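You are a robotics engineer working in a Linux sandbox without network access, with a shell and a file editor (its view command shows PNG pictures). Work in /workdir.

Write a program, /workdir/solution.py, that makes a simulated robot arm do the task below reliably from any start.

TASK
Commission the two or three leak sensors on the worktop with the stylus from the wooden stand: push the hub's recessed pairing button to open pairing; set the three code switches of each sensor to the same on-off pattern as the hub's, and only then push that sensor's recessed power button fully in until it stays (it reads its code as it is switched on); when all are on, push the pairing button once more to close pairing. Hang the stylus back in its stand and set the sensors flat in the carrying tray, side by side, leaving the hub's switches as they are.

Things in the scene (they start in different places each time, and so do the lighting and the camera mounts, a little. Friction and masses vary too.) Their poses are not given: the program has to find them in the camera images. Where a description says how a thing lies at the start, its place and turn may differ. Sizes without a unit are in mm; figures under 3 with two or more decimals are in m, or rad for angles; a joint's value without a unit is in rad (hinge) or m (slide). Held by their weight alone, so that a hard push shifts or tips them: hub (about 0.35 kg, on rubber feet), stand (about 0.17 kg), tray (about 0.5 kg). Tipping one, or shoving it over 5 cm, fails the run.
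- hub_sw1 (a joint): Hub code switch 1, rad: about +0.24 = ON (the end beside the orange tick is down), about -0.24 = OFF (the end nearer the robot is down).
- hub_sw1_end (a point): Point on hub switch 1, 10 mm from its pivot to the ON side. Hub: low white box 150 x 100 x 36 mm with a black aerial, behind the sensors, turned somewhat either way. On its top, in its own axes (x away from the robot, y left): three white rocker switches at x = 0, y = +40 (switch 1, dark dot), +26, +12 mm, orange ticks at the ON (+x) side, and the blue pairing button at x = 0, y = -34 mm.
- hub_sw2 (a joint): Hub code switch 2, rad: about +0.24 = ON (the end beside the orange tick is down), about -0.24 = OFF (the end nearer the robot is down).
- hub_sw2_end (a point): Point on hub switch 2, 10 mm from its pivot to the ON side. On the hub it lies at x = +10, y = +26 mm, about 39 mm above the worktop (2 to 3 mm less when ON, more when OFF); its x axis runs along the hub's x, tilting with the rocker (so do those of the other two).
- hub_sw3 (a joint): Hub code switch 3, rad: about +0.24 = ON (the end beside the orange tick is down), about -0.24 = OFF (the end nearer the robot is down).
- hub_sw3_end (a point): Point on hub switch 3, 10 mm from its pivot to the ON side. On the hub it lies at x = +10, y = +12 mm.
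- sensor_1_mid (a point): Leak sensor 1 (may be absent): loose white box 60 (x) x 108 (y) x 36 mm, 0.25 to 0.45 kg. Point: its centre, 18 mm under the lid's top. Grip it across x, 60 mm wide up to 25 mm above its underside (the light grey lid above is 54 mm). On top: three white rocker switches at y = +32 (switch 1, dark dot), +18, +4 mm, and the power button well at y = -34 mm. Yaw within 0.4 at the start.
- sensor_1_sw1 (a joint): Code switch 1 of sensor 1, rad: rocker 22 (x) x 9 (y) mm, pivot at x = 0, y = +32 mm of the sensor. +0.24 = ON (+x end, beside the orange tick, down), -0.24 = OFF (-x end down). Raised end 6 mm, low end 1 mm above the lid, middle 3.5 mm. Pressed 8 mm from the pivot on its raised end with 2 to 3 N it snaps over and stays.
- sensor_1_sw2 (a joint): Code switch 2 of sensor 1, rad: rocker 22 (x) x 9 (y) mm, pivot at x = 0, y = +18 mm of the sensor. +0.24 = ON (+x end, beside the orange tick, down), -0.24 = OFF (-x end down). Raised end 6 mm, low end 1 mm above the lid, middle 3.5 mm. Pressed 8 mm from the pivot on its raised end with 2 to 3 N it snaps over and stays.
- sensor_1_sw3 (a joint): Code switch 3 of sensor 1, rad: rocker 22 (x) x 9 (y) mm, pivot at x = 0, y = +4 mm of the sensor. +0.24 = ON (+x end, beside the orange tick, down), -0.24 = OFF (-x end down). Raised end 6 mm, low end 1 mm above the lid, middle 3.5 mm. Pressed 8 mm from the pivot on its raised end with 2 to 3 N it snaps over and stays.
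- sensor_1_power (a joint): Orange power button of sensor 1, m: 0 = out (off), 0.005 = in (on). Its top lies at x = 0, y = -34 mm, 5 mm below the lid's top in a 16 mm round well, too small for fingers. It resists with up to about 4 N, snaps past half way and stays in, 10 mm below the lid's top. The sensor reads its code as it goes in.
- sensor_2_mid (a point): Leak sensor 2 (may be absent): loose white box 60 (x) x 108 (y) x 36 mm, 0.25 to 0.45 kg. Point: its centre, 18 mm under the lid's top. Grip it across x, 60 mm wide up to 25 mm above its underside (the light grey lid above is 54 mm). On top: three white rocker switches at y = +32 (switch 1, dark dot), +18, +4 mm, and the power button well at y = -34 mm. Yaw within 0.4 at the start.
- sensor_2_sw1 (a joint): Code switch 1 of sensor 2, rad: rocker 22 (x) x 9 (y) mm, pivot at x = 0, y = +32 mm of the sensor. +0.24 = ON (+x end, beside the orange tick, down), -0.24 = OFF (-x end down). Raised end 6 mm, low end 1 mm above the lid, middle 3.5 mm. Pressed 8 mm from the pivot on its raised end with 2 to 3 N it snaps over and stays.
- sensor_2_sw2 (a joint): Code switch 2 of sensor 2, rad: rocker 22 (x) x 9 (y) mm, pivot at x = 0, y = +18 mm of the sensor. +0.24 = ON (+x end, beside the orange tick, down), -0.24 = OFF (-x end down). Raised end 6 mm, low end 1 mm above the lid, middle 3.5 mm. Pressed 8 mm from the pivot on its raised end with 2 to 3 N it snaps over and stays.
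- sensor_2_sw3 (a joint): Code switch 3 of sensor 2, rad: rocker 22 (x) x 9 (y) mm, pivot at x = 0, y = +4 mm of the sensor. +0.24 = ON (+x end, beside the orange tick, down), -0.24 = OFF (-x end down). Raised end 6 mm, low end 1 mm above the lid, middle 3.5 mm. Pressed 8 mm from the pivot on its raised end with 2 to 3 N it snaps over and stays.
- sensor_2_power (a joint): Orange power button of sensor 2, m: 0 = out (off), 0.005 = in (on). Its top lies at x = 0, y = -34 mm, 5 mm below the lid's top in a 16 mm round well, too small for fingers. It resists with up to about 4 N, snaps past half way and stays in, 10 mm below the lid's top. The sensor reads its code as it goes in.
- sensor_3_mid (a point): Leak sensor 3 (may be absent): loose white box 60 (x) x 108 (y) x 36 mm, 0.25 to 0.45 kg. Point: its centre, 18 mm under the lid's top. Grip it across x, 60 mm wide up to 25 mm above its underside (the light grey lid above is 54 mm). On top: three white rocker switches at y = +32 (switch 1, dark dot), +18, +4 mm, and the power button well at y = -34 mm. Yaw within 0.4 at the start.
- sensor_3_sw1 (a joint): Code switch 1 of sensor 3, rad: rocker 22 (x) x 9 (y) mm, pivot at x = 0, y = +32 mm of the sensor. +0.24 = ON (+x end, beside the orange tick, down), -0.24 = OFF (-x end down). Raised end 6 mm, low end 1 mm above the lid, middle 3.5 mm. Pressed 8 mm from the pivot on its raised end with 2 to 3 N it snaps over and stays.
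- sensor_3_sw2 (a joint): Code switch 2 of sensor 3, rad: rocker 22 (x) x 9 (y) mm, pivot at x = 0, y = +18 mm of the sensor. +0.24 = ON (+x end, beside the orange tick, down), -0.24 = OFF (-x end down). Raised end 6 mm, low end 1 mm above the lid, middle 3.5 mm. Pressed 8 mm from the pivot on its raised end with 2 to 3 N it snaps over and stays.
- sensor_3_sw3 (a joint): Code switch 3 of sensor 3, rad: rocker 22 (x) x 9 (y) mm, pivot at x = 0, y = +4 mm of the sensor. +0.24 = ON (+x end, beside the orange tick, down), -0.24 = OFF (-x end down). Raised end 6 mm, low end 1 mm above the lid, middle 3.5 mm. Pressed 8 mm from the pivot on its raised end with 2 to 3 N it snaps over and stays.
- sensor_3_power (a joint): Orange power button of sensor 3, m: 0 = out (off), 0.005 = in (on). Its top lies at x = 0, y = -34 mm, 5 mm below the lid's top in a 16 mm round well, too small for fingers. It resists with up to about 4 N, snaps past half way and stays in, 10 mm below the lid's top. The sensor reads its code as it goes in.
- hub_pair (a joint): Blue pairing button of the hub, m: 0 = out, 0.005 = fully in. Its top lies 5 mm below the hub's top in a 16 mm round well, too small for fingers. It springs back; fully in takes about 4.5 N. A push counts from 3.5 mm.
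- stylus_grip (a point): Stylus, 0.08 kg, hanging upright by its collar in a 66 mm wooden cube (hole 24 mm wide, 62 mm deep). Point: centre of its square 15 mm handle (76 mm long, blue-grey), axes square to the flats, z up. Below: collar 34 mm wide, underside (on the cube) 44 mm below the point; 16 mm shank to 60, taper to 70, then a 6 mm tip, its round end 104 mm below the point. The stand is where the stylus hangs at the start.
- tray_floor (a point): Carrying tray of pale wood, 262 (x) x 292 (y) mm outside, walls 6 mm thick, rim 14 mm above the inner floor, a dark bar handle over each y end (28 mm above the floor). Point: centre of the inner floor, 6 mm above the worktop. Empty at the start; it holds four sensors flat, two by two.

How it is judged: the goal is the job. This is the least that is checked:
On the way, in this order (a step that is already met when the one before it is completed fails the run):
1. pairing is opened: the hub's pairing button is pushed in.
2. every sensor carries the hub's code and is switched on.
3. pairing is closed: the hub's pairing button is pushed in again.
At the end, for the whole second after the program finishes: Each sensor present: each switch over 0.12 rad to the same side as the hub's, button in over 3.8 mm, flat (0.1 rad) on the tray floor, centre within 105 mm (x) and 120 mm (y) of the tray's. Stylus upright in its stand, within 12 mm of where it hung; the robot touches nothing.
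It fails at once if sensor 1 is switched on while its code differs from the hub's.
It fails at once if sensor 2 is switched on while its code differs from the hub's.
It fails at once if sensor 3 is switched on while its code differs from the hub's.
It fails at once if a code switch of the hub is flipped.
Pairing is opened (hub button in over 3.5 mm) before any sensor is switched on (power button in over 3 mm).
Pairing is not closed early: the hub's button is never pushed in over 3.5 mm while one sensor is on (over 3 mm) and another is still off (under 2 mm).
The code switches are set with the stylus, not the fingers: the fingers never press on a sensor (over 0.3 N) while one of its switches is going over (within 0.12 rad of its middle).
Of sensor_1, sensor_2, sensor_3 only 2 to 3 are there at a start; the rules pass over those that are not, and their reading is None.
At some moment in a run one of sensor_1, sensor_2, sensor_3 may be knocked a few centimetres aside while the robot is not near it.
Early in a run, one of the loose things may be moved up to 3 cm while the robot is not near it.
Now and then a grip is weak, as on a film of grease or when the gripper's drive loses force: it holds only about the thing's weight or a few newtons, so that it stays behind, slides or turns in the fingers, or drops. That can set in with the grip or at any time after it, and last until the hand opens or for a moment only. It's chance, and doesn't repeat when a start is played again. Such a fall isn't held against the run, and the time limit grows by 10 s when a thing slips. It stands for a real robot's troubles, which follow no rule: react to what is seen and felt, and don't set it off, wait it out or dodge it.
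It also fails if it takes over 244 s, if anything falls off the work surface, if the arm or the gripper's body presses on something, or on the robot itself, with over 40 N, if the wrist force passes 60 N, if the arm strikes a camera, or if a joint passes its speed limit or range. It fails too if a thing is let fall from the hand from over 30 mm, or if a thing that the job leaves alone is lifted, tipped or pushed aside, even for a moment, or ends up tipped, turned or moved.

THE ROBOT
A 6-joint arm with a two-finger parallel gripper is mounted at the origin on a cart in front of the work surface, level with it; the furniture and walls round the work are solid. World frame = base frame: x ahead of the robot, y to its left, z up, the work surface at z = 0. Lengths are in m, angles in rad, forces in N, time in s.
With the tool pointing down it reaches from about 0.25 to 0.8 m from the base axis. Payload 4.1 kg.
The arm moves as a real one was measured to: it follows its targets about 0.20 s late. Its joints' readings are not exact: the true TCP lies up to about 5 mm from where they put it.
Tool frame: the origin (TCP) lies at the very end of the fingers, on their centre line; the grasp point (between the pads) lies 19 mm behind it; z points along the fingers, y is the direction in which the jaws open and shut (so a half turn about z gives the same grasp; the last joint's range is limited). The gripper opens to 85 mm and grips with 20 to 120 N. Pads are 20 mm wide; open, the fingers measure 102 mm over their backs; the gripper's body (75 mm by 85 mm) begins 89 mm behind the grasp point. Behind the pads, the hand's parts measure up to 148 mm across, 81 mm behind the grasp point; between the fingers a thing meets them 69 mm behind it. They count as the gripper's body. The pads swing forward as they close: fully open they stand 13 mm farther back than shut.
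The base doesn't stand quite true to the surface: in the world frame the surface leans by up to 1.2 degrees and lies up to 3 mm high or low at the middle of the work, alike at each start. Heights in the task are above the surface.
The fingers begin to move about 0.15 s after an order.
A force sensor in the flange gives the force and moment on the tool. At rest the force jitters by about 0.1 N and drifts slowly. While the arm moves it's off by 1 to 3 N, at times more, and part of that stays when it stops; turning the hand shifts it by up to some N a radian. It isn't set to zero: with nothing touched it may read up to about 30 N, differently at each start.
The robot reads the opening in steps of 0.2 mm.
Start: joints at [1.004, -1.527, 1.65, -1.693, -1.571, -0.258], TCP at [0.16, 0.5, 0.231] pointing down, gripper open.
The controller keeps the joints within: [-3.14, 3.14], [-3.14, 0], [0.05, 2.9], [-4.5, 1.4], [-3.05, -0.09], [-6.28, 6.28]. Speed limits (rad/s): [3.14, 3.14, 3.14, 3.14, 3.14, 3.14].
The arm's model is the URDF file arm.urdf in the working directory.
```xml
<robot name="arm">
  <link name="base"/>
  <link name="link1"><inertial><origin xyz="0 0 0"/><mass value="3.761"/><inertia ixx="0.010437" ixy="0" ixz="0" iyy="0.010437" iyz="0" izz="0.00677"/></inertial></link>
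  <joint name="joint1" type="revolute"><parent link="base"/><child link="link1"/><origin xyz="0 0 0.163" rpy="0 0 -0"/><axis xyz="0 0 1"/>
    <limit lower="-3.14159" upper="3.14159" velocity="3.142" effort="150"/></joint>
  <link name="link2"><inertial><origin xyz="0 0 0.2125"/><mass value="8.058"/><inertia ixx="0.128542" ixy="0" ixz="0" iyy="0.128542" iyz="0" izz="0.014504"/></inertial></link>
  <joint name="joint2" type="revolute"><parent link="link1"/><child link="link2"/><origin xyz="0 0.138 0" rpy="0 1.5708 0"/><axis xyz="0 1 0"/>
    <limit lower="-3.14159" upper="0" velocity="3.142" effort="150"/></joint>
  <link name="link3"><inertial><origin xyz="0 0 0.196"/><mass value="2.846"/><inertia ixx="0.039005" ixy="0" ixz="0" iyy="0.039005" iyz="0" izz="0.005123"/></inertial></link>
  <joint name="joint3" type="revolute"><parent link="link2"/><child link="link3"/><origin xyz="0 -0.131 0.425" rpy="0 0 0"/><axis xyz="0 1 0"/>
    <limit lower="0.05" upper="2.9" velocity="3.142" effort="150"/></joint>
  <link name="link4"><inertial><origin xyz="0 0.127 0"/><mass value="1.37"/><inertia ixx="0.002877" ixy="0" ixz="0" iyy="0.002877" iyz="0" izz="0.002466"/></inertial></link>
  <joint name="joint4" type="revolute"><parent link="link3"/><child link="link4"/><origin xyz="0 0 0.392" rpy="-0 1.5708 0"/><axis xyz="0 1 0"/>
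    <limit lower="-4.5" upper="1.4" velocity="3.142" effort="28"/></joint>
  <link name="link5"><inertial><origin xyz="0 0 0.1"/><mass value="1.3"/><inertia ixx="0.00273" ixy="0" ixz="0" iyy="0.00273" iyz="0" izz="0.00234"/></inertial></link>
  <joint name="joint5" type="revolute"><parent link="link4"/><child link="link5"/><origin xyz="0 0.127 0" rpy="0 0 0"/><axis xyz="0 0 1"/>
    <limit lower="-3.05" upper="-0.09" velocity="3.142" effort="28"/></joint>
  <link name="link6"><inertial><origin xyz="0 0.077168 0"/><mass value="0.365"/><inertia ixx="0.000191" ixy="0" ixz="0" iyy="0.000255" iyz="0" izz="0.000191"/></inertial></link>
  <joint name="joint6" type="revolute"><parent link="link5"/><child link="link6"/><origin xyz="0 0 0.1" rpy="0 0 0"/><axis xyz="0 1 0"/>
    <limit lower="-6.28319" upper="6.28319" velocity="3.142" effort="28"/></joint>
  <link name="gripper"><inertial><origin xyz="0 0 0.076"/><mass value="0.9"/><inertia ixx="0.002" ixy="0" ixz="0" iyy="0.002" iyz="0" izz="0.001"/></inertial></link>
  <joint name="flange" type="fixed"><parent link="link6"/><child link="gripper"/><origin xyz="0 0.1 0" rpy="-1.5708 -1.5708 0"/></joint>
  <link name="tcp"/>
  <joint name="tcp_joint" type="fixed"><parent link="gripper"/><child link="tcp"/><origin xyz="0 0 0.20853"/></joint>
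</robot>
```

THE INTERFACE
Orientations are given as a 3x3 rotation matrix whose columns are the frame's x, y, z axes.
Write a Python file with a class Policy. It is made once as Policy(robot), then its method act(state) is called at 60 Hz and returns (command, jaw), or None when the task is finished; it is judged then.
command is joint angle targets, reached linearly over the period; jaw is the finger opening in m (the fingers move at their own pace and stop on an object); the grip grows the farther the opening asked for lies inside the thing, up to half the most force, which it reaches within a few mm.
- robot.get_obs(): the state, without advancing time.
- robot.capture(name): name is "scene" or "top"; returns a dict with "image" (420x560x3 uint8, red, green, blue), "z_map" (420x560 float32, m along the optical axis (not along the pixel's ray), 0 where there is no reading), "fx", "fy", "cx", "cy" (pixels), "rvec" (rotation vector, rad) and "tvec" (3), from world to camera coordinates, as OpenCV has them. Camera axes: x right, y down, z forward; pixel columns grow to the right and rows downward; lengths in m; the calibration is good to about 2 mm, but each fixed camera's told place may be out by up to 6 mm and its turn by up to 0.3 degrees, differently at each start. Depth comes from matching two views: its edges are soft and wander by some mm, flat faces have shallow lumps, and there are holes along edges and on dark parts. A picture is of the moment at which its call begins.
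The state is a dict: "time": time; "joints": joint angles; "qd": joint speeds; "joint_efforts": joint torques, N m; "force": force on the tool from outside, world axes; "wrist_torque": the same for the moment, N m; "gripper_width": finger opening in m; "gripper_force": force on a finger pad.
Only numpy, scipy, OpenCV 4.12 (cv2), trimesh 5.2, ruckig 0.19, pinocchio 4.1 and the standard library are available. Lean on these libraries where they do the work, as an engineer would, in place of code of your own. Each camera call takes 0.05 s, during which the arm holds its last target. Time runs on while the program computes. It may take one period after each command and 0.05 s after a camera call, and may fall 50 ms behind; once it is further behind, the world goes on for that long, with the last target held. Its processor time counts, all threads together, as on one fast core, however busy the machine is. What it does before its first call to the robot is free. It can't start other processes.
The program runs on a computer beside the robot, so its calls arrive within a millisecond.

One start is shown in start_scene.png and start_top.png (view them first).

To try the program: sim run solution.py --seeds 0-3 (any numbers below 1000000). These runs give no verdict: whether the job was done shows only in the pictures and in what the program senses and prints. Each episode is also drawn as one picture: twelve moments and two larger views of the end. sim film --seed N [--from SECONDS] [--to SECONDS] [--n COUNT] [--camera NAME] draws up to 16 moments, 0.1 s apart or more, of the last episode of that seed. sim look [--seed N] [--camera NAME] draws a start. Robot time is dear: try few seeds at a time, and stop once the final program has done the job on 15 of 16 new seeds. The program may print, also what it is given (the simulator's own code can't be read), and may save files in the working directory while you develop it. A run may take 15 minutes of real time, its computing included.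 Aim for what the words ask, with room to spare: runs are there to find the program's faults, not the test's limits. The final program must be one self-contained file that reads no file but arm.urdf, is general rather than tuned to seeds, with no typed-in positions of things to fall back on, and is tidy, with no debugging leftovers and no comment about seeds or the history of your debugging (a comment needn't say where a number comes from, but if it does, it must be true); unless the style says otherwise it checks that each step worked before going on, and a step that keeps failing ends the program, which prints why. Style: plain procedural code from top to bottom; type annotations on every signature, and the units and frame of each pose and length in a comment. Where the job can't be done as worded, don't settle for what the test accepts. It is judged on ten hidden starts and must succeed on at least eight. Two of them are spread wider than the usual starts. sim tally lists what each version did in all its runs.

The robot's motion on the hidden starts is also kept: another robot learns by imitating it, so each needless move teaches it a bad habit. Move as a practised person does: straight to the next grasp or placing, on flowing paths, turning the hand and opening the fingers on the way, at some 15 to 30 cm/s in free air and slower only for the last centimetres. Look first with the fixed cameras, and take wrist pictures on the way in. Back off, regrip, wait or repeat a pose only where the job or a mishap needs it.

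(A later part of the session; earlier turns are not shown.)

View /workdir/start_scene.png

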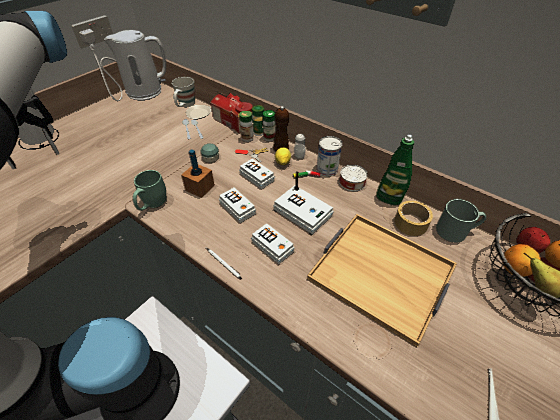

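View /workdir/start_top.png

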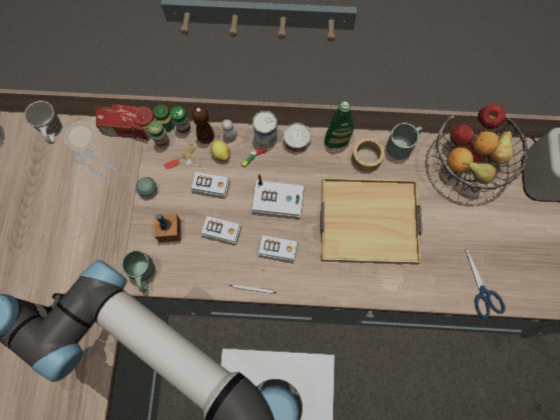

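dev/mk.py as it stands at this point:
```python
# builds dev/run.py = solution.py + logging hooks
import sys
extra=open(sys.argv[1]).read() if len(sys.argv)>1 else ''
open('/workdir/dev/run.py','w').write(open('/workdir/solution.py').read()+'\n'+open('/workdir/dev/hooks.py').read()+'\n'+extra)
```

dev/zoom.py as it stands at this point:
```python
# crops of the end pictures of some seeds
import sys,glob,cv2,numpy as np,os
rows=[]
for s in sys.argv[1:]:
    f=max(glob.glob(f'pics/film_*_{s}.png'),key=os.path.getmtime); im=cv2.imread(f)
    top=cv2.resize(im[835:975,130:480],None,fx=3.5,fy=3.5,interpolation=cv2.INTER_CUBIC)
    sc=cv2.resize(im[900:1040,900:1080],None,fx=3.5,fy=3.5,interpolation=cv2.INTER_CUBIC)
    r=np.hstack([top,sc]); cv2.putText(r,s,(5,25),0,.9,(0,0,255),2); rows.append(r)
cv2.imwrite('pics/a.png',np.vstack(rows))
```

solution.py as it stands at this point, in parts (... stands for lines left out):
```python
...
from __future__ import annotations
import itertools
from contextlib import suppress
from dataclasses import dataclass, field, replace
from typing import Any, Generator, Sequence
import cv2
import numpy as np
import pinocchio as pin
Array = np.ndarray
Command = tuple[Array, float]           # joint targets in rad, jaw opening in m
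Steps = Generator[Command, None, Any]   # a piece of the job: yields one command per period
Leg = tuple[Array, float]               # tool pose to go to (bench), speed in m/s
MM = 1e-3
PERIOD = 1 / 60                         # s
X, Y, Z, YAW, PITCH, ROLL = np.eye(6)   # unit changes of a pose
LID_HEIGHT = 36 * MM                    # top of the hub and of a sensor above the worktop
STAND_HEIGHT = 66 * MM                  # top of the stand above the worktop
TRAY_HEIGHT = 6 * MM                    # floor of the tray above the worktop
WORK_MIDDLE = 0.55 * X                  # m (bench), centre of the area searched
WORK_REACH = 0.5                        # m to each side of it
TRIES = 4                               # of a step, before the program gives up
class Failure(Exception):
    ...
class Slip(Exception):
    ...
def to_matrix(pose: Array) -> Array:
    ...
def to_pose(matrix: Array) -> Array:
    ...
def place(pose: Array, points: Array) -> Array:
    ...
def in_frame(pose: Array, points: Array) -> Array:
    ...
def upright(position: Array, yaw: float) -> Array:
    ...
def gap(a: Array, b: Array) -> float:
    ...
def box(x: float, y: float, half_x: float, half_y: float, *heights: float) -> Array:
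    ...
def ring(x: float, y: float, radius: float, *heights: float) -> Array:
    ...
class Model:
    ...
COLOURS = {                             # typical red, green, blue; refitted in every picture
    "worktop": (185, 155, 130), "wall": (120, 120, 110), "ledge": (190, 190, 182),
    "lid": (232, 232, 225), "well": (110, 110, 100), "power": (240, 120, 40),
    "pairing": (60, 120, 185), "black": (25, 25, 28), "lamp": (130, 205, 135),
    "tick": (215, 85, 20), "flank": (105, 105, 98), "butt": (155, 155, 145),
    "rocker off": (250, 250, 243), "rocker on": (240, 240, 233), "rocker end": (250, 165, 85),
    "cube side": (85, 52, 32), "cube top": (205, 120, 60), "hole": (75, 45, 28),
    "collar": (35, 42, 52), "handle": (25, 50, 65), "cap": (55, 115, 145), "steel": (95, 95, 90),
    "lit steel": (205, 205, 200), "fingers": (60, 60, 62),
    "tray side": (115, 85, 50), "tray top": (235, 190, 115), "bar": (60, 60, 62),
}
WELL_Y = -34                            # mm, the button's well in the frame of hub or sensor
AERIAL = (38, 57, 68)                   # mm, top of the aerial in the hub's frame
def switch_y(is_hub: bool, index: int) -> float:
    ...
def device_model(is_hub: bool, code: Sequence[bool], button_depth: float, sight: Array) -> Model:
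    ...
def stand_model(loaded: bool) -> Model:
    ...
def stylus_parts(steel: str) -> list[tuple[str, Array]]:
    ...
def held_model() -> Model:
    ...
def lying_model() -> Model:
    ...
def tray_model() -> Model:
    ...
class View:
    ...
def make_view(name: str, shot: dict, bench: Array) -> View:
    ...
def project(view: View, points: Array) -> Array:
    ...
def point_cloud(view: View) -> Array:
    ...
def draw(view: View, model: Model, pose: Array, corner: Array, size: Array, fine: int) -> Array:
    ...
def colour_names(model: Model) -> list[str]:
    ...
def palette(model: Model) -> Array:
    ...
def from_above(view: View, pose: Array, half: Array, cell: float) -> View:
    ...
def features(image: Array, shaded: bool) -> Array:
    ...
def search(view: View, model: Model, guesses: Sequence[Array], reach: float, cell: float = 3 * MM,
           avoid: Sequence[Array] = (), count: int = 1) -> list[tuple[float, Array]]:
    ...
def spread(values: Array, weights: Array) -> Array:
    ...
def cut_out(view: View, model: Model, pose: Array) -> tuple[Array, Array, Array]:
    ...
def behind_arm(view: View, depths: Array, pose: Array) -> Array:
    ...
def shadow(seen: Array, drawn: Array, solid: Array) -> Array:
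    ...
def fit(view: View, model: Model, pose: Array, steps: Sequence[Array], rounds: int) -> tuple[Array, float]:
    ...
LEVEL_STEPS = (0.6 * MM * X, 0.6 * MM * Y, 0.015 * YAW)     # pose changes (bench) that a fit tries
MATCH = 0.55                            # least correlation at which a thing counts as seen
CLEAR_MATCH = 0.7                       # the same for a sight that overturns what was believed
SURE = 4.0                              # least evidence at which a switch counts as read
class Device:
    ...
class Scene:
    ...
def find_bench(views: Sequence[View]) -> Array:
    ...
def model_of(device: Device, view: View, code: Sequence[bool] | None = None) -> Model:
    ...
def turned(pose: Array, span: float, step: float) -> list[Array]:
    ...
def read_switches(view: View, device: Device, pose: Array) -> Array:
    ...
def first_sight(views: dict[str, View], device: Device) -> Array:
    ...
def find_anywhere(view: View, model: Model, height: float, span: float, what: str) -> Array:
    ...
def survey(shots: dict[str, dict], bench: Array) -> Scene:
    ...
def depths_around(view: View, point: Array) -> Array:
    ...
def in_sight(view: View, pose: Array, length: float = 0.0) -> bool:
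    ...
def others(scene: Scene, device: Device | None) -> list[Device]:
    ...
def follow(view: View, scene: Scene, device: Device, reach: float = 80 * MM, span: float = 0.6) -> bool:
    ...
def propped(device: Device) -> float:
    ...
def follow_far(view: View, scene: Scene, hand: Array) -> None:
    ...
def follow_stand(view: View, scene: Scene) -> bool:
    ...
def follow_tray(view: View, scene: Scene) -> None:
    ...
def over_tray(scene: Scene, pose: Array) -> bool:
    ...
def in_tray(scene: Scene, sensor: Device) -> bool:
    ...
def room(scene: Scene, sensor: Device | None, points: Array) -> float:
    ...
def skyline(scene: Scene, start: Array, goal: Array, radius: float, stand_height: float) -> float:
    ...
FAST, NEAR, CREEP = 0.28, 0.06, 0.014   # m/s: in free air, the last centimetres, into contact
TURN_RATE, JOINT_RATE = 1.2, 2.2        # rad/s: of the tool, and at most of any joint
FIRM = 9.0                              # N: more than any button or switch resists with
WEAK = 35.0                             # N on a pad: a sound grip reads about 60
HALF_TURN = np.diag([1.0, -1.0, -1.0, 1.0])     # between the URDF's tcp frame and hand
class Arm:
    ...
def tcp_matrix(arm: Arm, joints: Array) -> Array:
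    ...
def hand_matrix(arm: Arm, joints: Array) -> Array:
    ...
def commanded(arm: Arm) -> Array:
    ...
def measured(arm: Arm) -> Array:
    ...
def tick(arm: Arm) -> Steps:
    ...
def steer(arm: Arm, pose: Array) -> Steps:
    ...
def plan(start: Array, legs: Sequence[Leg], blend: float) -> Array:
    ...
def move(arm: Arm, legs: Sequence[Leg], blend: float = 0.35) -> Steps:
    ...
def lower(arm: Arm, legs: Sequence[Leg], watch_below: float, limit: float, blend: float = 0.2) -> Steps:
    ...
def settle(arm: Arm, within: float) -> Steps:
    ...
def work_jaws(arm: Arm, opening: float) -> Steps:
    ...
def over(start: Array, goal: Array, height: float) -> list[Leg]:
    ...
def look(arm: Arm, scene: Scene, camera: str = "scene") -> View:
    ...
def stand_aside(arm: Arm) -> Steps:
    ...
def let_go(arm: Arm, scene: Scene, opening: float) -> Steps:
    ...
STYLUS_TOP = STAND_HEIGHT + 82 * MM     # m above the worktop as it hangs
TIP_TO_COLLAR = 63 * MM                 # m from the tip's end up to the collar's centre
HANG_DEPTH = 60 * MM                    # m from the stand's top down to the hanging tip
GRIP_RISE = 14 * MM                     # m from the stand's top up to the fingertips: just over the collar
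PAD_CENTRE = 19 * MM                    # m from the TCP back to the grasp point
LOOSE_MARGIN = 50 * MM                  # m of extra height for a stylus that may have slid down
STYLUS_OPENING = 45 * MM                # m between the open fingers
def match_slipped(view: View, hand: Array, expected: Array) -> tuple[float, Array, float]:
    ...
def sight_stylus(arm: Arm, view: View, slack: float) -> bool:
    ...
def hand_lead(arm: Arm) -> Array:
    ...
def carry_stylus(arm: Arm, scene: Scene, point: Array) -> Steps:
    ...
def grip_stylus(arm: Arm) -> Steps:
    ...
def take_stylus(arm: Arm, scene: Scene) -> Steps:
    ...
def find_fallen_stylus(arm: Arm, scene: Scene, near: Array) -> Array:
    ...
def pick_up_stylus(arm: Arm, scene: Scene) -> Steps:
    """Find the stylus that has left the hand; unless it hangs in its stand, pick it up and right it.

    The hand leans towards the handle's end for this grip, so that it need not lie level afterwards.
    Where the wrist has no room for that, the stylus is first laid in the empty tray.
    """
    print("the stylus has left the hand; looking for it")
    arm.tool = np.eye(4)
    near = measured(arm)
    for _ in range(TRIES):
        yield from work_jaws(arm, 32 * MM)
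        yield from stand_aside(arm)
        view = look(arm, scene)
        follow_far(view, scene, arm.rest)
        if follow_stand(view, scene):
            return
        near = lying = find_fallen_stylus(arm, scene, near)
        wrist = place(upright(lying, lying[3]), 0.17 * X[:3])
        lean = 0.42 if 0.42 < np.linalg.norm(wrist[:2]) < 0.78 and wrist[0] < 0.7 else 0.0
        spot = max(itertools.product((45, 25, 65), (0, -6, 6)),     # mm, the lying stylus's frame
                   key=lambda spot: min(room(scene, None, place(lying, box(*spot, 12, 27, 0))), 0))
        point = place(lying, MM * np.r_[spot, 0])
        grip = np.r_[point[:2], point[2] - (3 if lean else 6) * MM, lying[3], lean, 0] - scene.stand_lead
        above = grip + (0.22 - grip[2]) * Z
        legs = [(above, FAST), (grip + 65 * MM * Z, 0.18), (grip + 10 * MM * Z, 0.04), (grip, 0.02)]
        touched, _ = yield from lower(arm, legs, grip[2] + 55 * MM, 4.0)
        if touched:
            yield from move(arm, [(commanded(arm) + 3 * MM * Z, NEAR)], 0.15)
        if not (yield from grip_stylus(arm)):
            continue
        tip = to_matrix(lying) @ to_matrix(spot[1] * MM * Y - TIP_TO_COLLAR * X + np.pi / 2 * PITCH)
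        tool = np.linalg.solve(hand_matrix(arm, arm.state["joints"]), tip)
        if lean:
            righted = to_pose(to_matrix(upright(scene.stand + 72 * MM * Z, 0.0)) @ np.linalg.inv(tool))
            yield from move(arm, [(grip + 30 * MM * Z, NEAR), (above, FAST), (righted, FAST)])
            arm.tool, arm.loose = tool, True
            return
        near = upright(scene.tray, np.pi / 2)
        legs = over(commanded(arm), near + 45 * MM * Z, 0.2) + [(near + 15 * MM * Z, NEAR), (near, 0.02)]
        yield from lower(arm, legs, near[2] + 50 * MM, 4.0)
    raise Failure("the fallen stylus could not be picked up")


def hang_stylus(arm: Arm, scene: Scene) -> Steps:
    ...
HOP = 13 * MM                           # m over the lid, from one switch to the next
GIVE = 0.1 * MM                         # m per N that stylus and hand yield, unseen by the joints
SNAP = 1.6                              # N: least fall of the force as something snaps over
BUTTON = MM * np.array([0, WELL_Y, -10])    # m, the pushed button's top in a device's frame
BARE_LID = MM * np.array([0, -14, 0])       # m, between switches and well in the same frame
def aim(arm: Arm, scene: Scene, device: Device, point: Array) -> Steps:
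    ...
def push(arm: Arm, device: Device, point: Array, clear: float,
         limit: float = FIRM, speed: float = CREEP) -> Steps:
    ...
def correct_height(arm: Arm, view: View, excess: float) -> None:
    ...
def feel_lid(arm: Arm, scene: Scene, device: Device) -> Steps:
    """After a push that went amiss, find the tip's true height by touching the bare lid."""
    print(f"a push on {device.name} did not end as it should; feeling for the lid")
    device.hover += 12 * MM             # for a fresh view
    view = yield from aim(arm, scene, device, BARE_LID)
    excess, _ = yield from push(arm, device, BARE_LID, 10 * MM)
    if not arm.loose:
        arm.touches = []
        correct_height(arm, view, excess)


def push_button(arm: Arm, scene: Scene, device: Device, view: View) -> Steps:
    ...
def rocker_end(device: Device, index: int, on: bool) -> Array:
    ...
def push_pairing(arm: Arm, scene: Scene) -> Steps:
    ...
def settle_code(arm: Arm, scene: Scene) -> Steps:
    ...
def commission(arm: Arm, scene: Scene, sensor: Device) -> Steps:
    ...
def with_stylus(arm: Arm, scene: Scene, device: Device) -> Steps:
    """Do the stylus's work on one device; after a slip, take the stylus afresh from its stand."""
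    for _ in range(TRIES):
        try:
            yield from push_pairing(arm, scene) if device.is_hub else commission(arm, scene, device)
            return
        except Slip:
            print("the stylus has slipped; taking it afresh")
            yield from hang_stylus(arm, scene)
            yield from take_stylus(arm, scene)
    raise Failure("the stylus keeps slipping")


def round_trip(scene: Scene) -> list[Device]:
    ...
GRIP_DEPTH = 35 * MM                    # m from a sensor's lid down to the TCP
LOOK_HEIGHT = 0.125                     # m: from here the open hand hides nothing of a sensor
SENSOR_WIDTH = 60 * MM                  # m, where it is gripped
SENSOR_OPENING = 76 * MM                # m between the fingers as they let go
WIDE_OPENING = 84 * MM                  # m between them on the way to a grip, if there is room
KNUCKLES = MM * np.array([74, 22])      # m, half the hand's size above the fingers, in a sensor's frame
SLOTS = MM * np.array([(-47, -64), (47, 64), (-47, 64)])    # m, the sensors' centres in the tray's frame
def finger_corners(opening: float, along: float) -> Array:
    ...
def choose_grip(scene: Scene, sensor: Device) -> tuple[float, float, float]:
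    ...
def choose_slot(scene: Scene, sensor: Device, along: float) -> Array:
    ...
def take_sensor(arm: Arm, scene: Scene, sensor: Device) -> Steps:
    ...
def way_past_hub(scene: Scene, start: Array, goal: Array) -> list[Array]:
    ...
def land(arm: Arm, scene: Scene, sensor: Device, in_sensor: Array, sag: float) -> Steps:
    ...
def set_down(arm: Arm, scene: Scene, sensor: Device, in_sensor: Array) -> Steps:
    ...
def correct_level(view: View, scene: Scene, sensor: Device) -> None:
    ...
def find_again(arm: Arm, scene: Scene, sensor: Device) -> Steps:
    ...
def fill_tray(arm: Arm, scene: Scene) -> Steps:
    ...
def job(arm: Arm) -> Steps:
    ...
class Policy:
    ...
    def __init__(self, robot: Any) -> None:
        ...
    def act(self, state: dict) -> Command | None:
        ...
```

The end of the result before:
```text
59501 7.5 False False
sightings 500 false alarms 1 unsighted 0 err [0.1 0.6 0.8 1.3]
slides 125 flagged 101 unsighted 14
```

```bash
cd /workdir && python - <<'E'
s=open('solution.py').read()
a='''            print("the stylus has slipped; taking it afresh")
'''
assert a in s
s=s.replace(a,a+'''            device.hover += 12 * MM     # for a fresh view
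''')
open('solution.py','w').write(s)
E
cat > dev/x_slide.py <<'E'
# dev test: let the stylus slide, swing, and lay it down; the tray phase is left out
_sc=settle_code; _n=[0]
def settle_code(arm,scene):
    yield from _sc(arm,scene); _n[0]+=1
    c=[np.array([x,y,0.]) for x in np.arange(.42,.6,.02) for y in np.arange(0,.3,.02)]
    p=max(c,key=lambda p:min(gap(p,d.pose)-.04*d.is_hub for d in [scene.hub,*scene.sensors]+[Device('',0,scene.stand,0)]))
    rng=np.random.default_rng(int(scene.stand[0]*1e5)); sg=rng.choice([-1,1])
    if _n[0] in(1,2):
        yield from carry_stylus(arm,scene,p+[0,0,.06]); y=commanded(arm)[3]
        yield from move(arm,[(upright(p+[0,0,.016],y),.1)]); yield from settle(arm,.002)
        arm.jaw=.0165
        for _ in range(9): yield from tick(arm)
        if _n[0]==1:
            arm.jaw=.001
            for _ in range(20): yield from tick(arm)
        else:
            arm.jaw=.001
            for _ in range(20): yield from tick(arm)
            arm.tool=arm.tool@to_matrix(.016*-Z)
            arm.tool=to_matrix(PAD_CENTRE*Z)@to_matrix(sg*.3*PITCH)@to_matrix(-PAD_CENTRE*Z)@arm.tool
            print('tool falsified'); arm.loose=True
            yield from move(arm,[(commanded(arm)+.03*Z,.1)])
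        print(_t(),'slid',_n[0],arm.state['gripper_width'])
    if _n[0]==3:
        yield from carry_stylus(arm,scene,p+[0,0,.06]); a=rng.uniform(-.3,.3,2)
        yield from move(arm,[(np.r_[p[:2],.006,commanded(arm)[3],a[0]+np.sign(a[0])*.2,a[1]],.1)]); yield from settle(arm,.002)
        yield from work_jaws(arm,.085); yield from move(arm,[(commanded(arm)+.07*Z,.2)]); print(_t(),'dropped'); raise Slip
def fill_tray(*a): yield from ()
E
python dev/mk.py dev/x_slide.py && sim run dev/run.py --seeds 505,214 2>&1 | cut -c1-170 | grep -v -E ' push sensor| read '
```

```text
seed 505: ran (94.64 s, 2.51 s of it while the program computed)
  peaks (forces smoothed over 0.04 s; joint_speed as a share of its limit): {'wrist_N': 14.89, 'joint_speed': 0.67}
  printed:
    cam half diff [-3. -2.] stand [501.7 326.7  66.   11.5] [0.1 1. ] tray [ 468.1 -352.     6.     7.6]
    the hub [649.2 -21.7  36.    2.4] [-8.6  8.7  7.1]
    sensor 1 [541.1 155.6  36.    7. ] [-12.9 -13.4 -12.5]
    sensor 2 [513.4 -87.5  36.  -23.6] [ 11.9 -16.4 -13.2]
    sensor 3 [637.6 269.6  36.   16.6] [ 10.2 -12.   14.1]
    2.8 stand True [0.53, 0.87] [-0.1 -0.   0. ]
    5.2 stylus True [0.69, 0.69] tool [  1.   -3.5 -74.4] d [ 0.1 -3.4 -0. ] pitch -0.1
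    7.4 stylus True [0.83] tool [ -1.8  -4.7 -74.4] d [-2.8 -1.2  0. ] pitch -0.2
    9.1 push the hub [  0. -34. -10.] excess -1.3 drop 0.7
    10.7 stylus True [0.92] tool [ -1.4  -3.  -73.6] d [0.7 0.5 0. ] pitch 0.4
    12.1 slid 1 0.014945
    13.3 stylus True [0.84] tool [ -2.2  -2.6 -73.2] d [-0.8  0.4  0. ] pitch 0.6
    17.5 stylus True [0.71] tool [ -3.   -1.8 -72. ] d [-0.5 -0.1 -0. ] pitch 0.5
    20.4 stylus True [0.92] tool [ -2.1  -2.  -72.4] d [ 1.  -0.6 -0. ] pitch 0.6
    tool falsified
    22.5 slid 2 0.014945
    the stylus has slipped; taking it afresh
    24.6 stylus False [0.75, 0.92] tool [  0.3  -2.  -73.7] d [34.1 -0.   0.6] pitch -17.0
    25.4 stylus True [0.86, 0.84] tool [  0.9  -3.7 -73.7] d [ 0.7 -1.6 -0. ] pitch -5.5
    25.4 stand False [0.92, 0.43] [-0.1 -0.  -0.5]
    27.6 lower True z 6.5 F 14.3 w 14.9
    27.7 follow sensor 3 False [0.18, 0.29] [0. 0. 0.]
    28.7 stand True [0.56, 0.84] [ 0.1  0.2 -0. ]
    31.0 stylus True [0.7, 0.7] tool [  0.4  -4.4 -74.3] d [ 0.4 -1.1 -0. ] pitch -0.1
    31.0 follow sensor 3 True [0.15, 0.88] [-28.    7.1  -0.4]
    32.9 stylus True [0.92] tool [ -2.1  -3.7 -74.3] d [-2.5  0.7  0. ] pitch 0.6
    35.2 dropped
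    the stylus has slipped; taking it afresh
    the stylus has left the hand; looking for it
    38.4 stand False [0.93, 0.43] [-0.1 -0.2 -0.1]
    44.1 lower False z 7.5 F 0.4 w 32.1
    49.6 lower True z 11.0 F 6.0 w 9.6
    54.3 stand False [0.93, 0.43] [-0.  -0.1  0.2]
    60.8 lower False z 16.5 F 0.4 w 32.1
    65.5 stylus False [0.85, 0.81] tool [-93.2  -4.2 -33.2] d [10.   0.  -4.1] pitch -1.3
    66.1 stylus True [0.81, 0.77] tool [-93.3  -3.8 -33. ] d [-0.1  0.4  0.2] pitch -0.5
    66.1 stand False [0.92, 0.43] [-0.   0.  -0.2]
    68.0 lower True z 15.0 F 5.5 w 8.6
    70.4 stand True [0.57, 0.82] [ 3.3  4.7 -0.8]
    72.7 stylus True [0.67, 0.71] tool [  1.9  -3.8 -74.4] d [ 1.9  0.3 -0. ] pitch -26.7
    74.1 stylus True [0.72] tool [  1.4  -4.8 -74.4] d [-0.5 -1.  -0. ] pitch -0.0
    77.3 stylus True [0.79] tool [  0.5  -3.9 -74.3] d [-0.8  0.7  0. ] pitch 0.6
    80.6 stylus True [0.83] tool [  1.8  -4.3 -74.4] d [ 1.6 -1.  -0. ] pitch -0.2
    83.5 stylus True [0.88] tool [  1.5  -4.9 -74.7] d [-0.8  0.2  0. ] pitch -0.5
    86.9 stylus True [0.81] tool [ -1.3  -3.5 -73.8] d [-2.9  1.5  0. ] pitch 0.2
    88.6 push the hub [  0. -34. -10.] excess -0.7 drop 0.5
    90.8 stylus True [0.67, 0.75] tool [  1.8  -3.9 -74.8] d [ 3.2 -1.  -0. ] pitch -26.4
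    90.8 stand False [0.89, 0.45] [-0.6 -0.8  0.1]
    92.8 lower True z 5.5 F 13.2 w 15.7
    stopped: the stand is not to be seen
    WEAK FORCE [11.8 21.7] 13.133152015507221
    log 02771
seed 214: stopped at 39.48 s: the force at the wrist passed 60 N (39.48 s, 1.51 s of it while the program computed)
  peaks (forces smoothed over 0.04 s; joint_speed as a share of its limit): {'wrist_N': 61.59, 'joint_speed': 0.26}
  printed:
    cam half diff [-0.4 -0.4] stand [517.1 382.2  66.   -2.3] [ 0.2 -0.4] tray [ 484.5 -368.     6.     4.8]
    the hub [651.1 -93.2  36.    5.2] [ -5.8  11.3 -11.4]
    sensor 1 [415.4 208.3  36.   -3.4] [-17.5 -16.6  13. ]
    sensor 2 [557.2 117.7  36.   23.9] [ 9.7 -8.  -6.3]
    sensor 3 [441.3 -46.7  36.  -15. ] [  8.8 -13.7  -9.9]
    2.9 stand True [0.56, 0.88] [-0.  -0.3  0.3]
    5.2 stylus True [0.76] tool [  0.6  -2.6 -74.3] d [ 1.1 -2.6 -0. ] pitch 0.0
    7.8 stylus True [0.77] tool [  0.8  -2.4 -74.3] d [ 0.3  0.2 -0. ] pitch -0.5
    9.6 push the hub [  0. -34. -10.] excess -3.3 drop 0.8
    11.6 stylus True [0.84] tool [ -0.1  -2.2 -73.4] d [ 0.2 -2.7 -0. ] pitch -0.6
    13.1 slid 1 0.014945
    14.2 stylus True [0.8] tool [  0.1  -2.4 -72.8] d [ 0.2 -0.2 -0. ] pitch -0.1
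    17.2 stylus True [0.8] tool [ -0.5  -1.7 -72.4] d [-0.6  0.8  0. ] pitch -0.6
    20.1 stylus True [0.85] tool [  0.1  -2.5 -73.4] d [ 0.6 -0.8 -0. ] pitch -0.3
    tool falsified
    22.2 slid 2 0.014945
    the stylus has slipped; taking it afresh
    23.7 stylus False [0.81, 0.9] tool [  0.2  -2.5 -72.3] d [32.2  0.   1.9] pitch -17.7
    24.5 stylus True [0.94, 0.93] tool [ -1.   -1.2 -72.3] d [-1.2  1.2  0. ] pitch -0.2
    24.5 stand False [0.89, 0.47] [ 0.1 -0.4  0.8]
    26.7 lower True z 8.1 F 11.3 w 14.9
    26.7 follow sensor 3 True [0.19, 0.84] [-25.2   1.6  -0.6]
    27.7 stand True [0.56, 0.87] [ 0.1  0.4 -3.2]
    30.1 stylus True [0.76] tool [  2.6  -2.8 -74.3] d [ 2.7 -0.3 -0. ] pitch -0.1
    31.2 stylus True [0.84] tool [  3.1  -2.9 -74.3] d [ 0.5 -0.1 -0. ] pitch -0.6
    33.6 dropped
    the stylus has slipped; taking it afresh
    the stylus has left the hand; looking for it
    36.4 stand False [0.86, 0.42] [-0.2 -0.4  3.3]
seed 214 drawn, picture: /workdir/pics/film_68_214.png
seed 505 drawn, picture: /workdir/pics/film_68_505.png
2 run
```

```bash
cd /workdir && sim film --seed 214 --from 36.3 --to 39.45 --n 4 --camera top;  cp $(ls -t pics/part_*_214.png | head -1) pics/b.png
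```

View /workdir/pics/b.png

```text
picture: /workdir/pics/part_12_214.png
```

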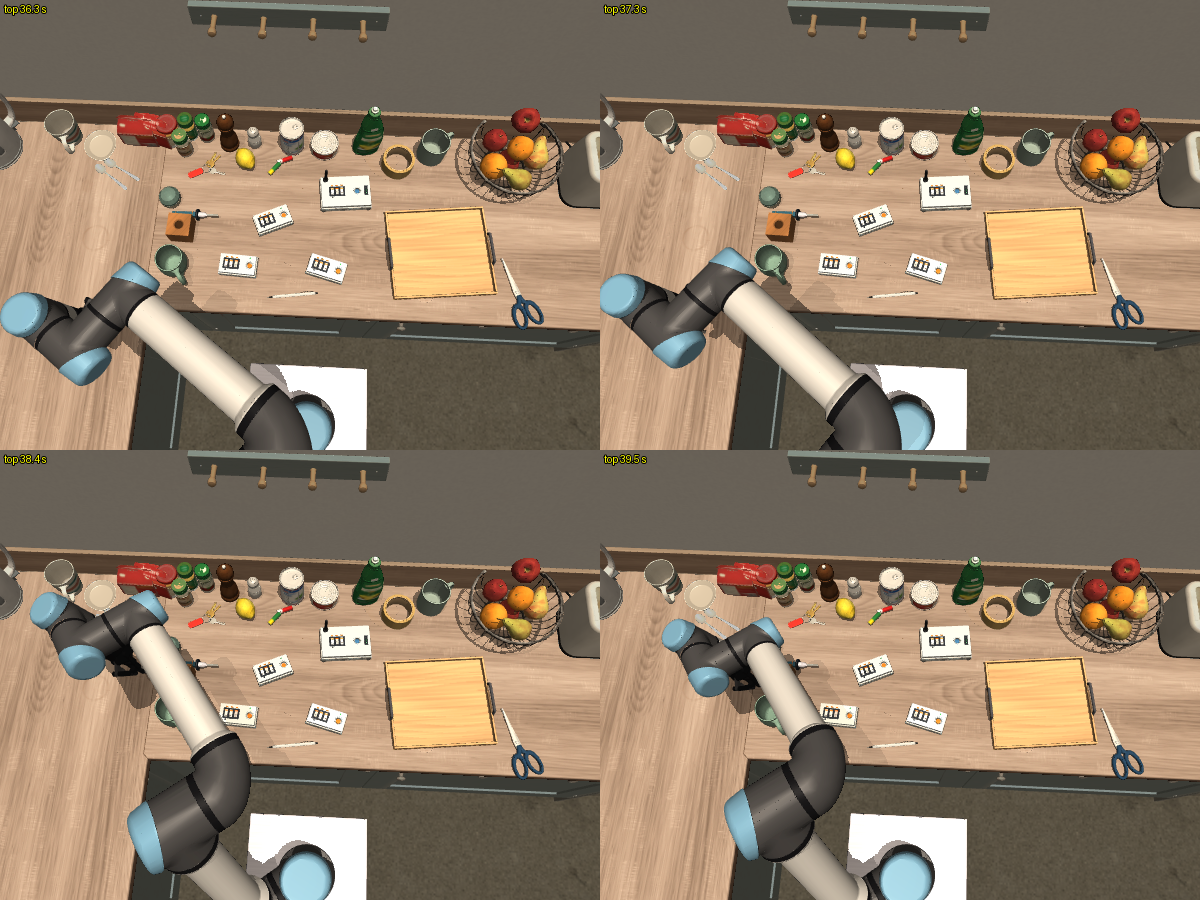

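```bash
cd /workdir && python - <<'E'
s=open('solution.py').read()
def rep(a,b,n=1):
    global s
    assert s.count(a)==n,(a,s.count(a))
    s=s.replace(a,b)
rep('(grip + 65 * MM * Z, 0.18), (grip + 10 * MM * Z, 0.04)','(grip + 90 * MM * Z, 0.18), (grip + 10 * MM * Z, 0.04)')
rep('lower(arm, legs, grip[2] + 55 * MM, 4.0)','lower(arm, legs, grip[2] + 80 * MM, 4.0)')
open('solution.py','w').write(s)
E
md5sum solution.py; sim run solution.py --seeds 600-603 2>&1 | cut -c1-200 && python dev/zoom.py 600 601 602 603
```

View /workdir/pics/a.png

```text
1b86e943d1c004265569a46ba28a7e4f  solution.py
seed 600: ran (46.45 s, 1.23 s of it while the program computed)
  peaks (forces smoothed over 0.04 s; joint_speed as a share of its limit): {'wrist_N': 23.82, 'joint_speed': 0.25}
  printed:
    done
seed 601: ran (59.14 s, 1.24 s of it while the program computed)
  peaks (forces smoothed over 0.04 s; joint_speed as a share of its limit): {'wrist_N': 21.07, 'joint_speed': 0.36}
  printed:
    done
seed 602: ran (44.49 s, 1.04 s of it while the program computed)
  peaks (forces smoothed over 0.04 s; joint_speed as a share of its limit): {'wrist_N': 21.33, 'joint_speed': 0.27}
  printed:
    done
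seed 603: ran (57.14 s, 1.31 s of it while the program computed)
  peaks (forces smoothed over 0.04 s; joint_speed as a share of its limit): {'wrist_N': 23.72, 'joint_speed': 0.33}
  printed:
    done
seed 600 drawn, picture: /workdir/pics/film_72_600.png
seed 601 drawn, picture: /workdir/pics/film_72_601.png
seed 602 drawn, picture: /workdir/pics/film_72_602.png
seed 603 drawn, picture: /workdir/pics/film_72_603.png
4 run
```

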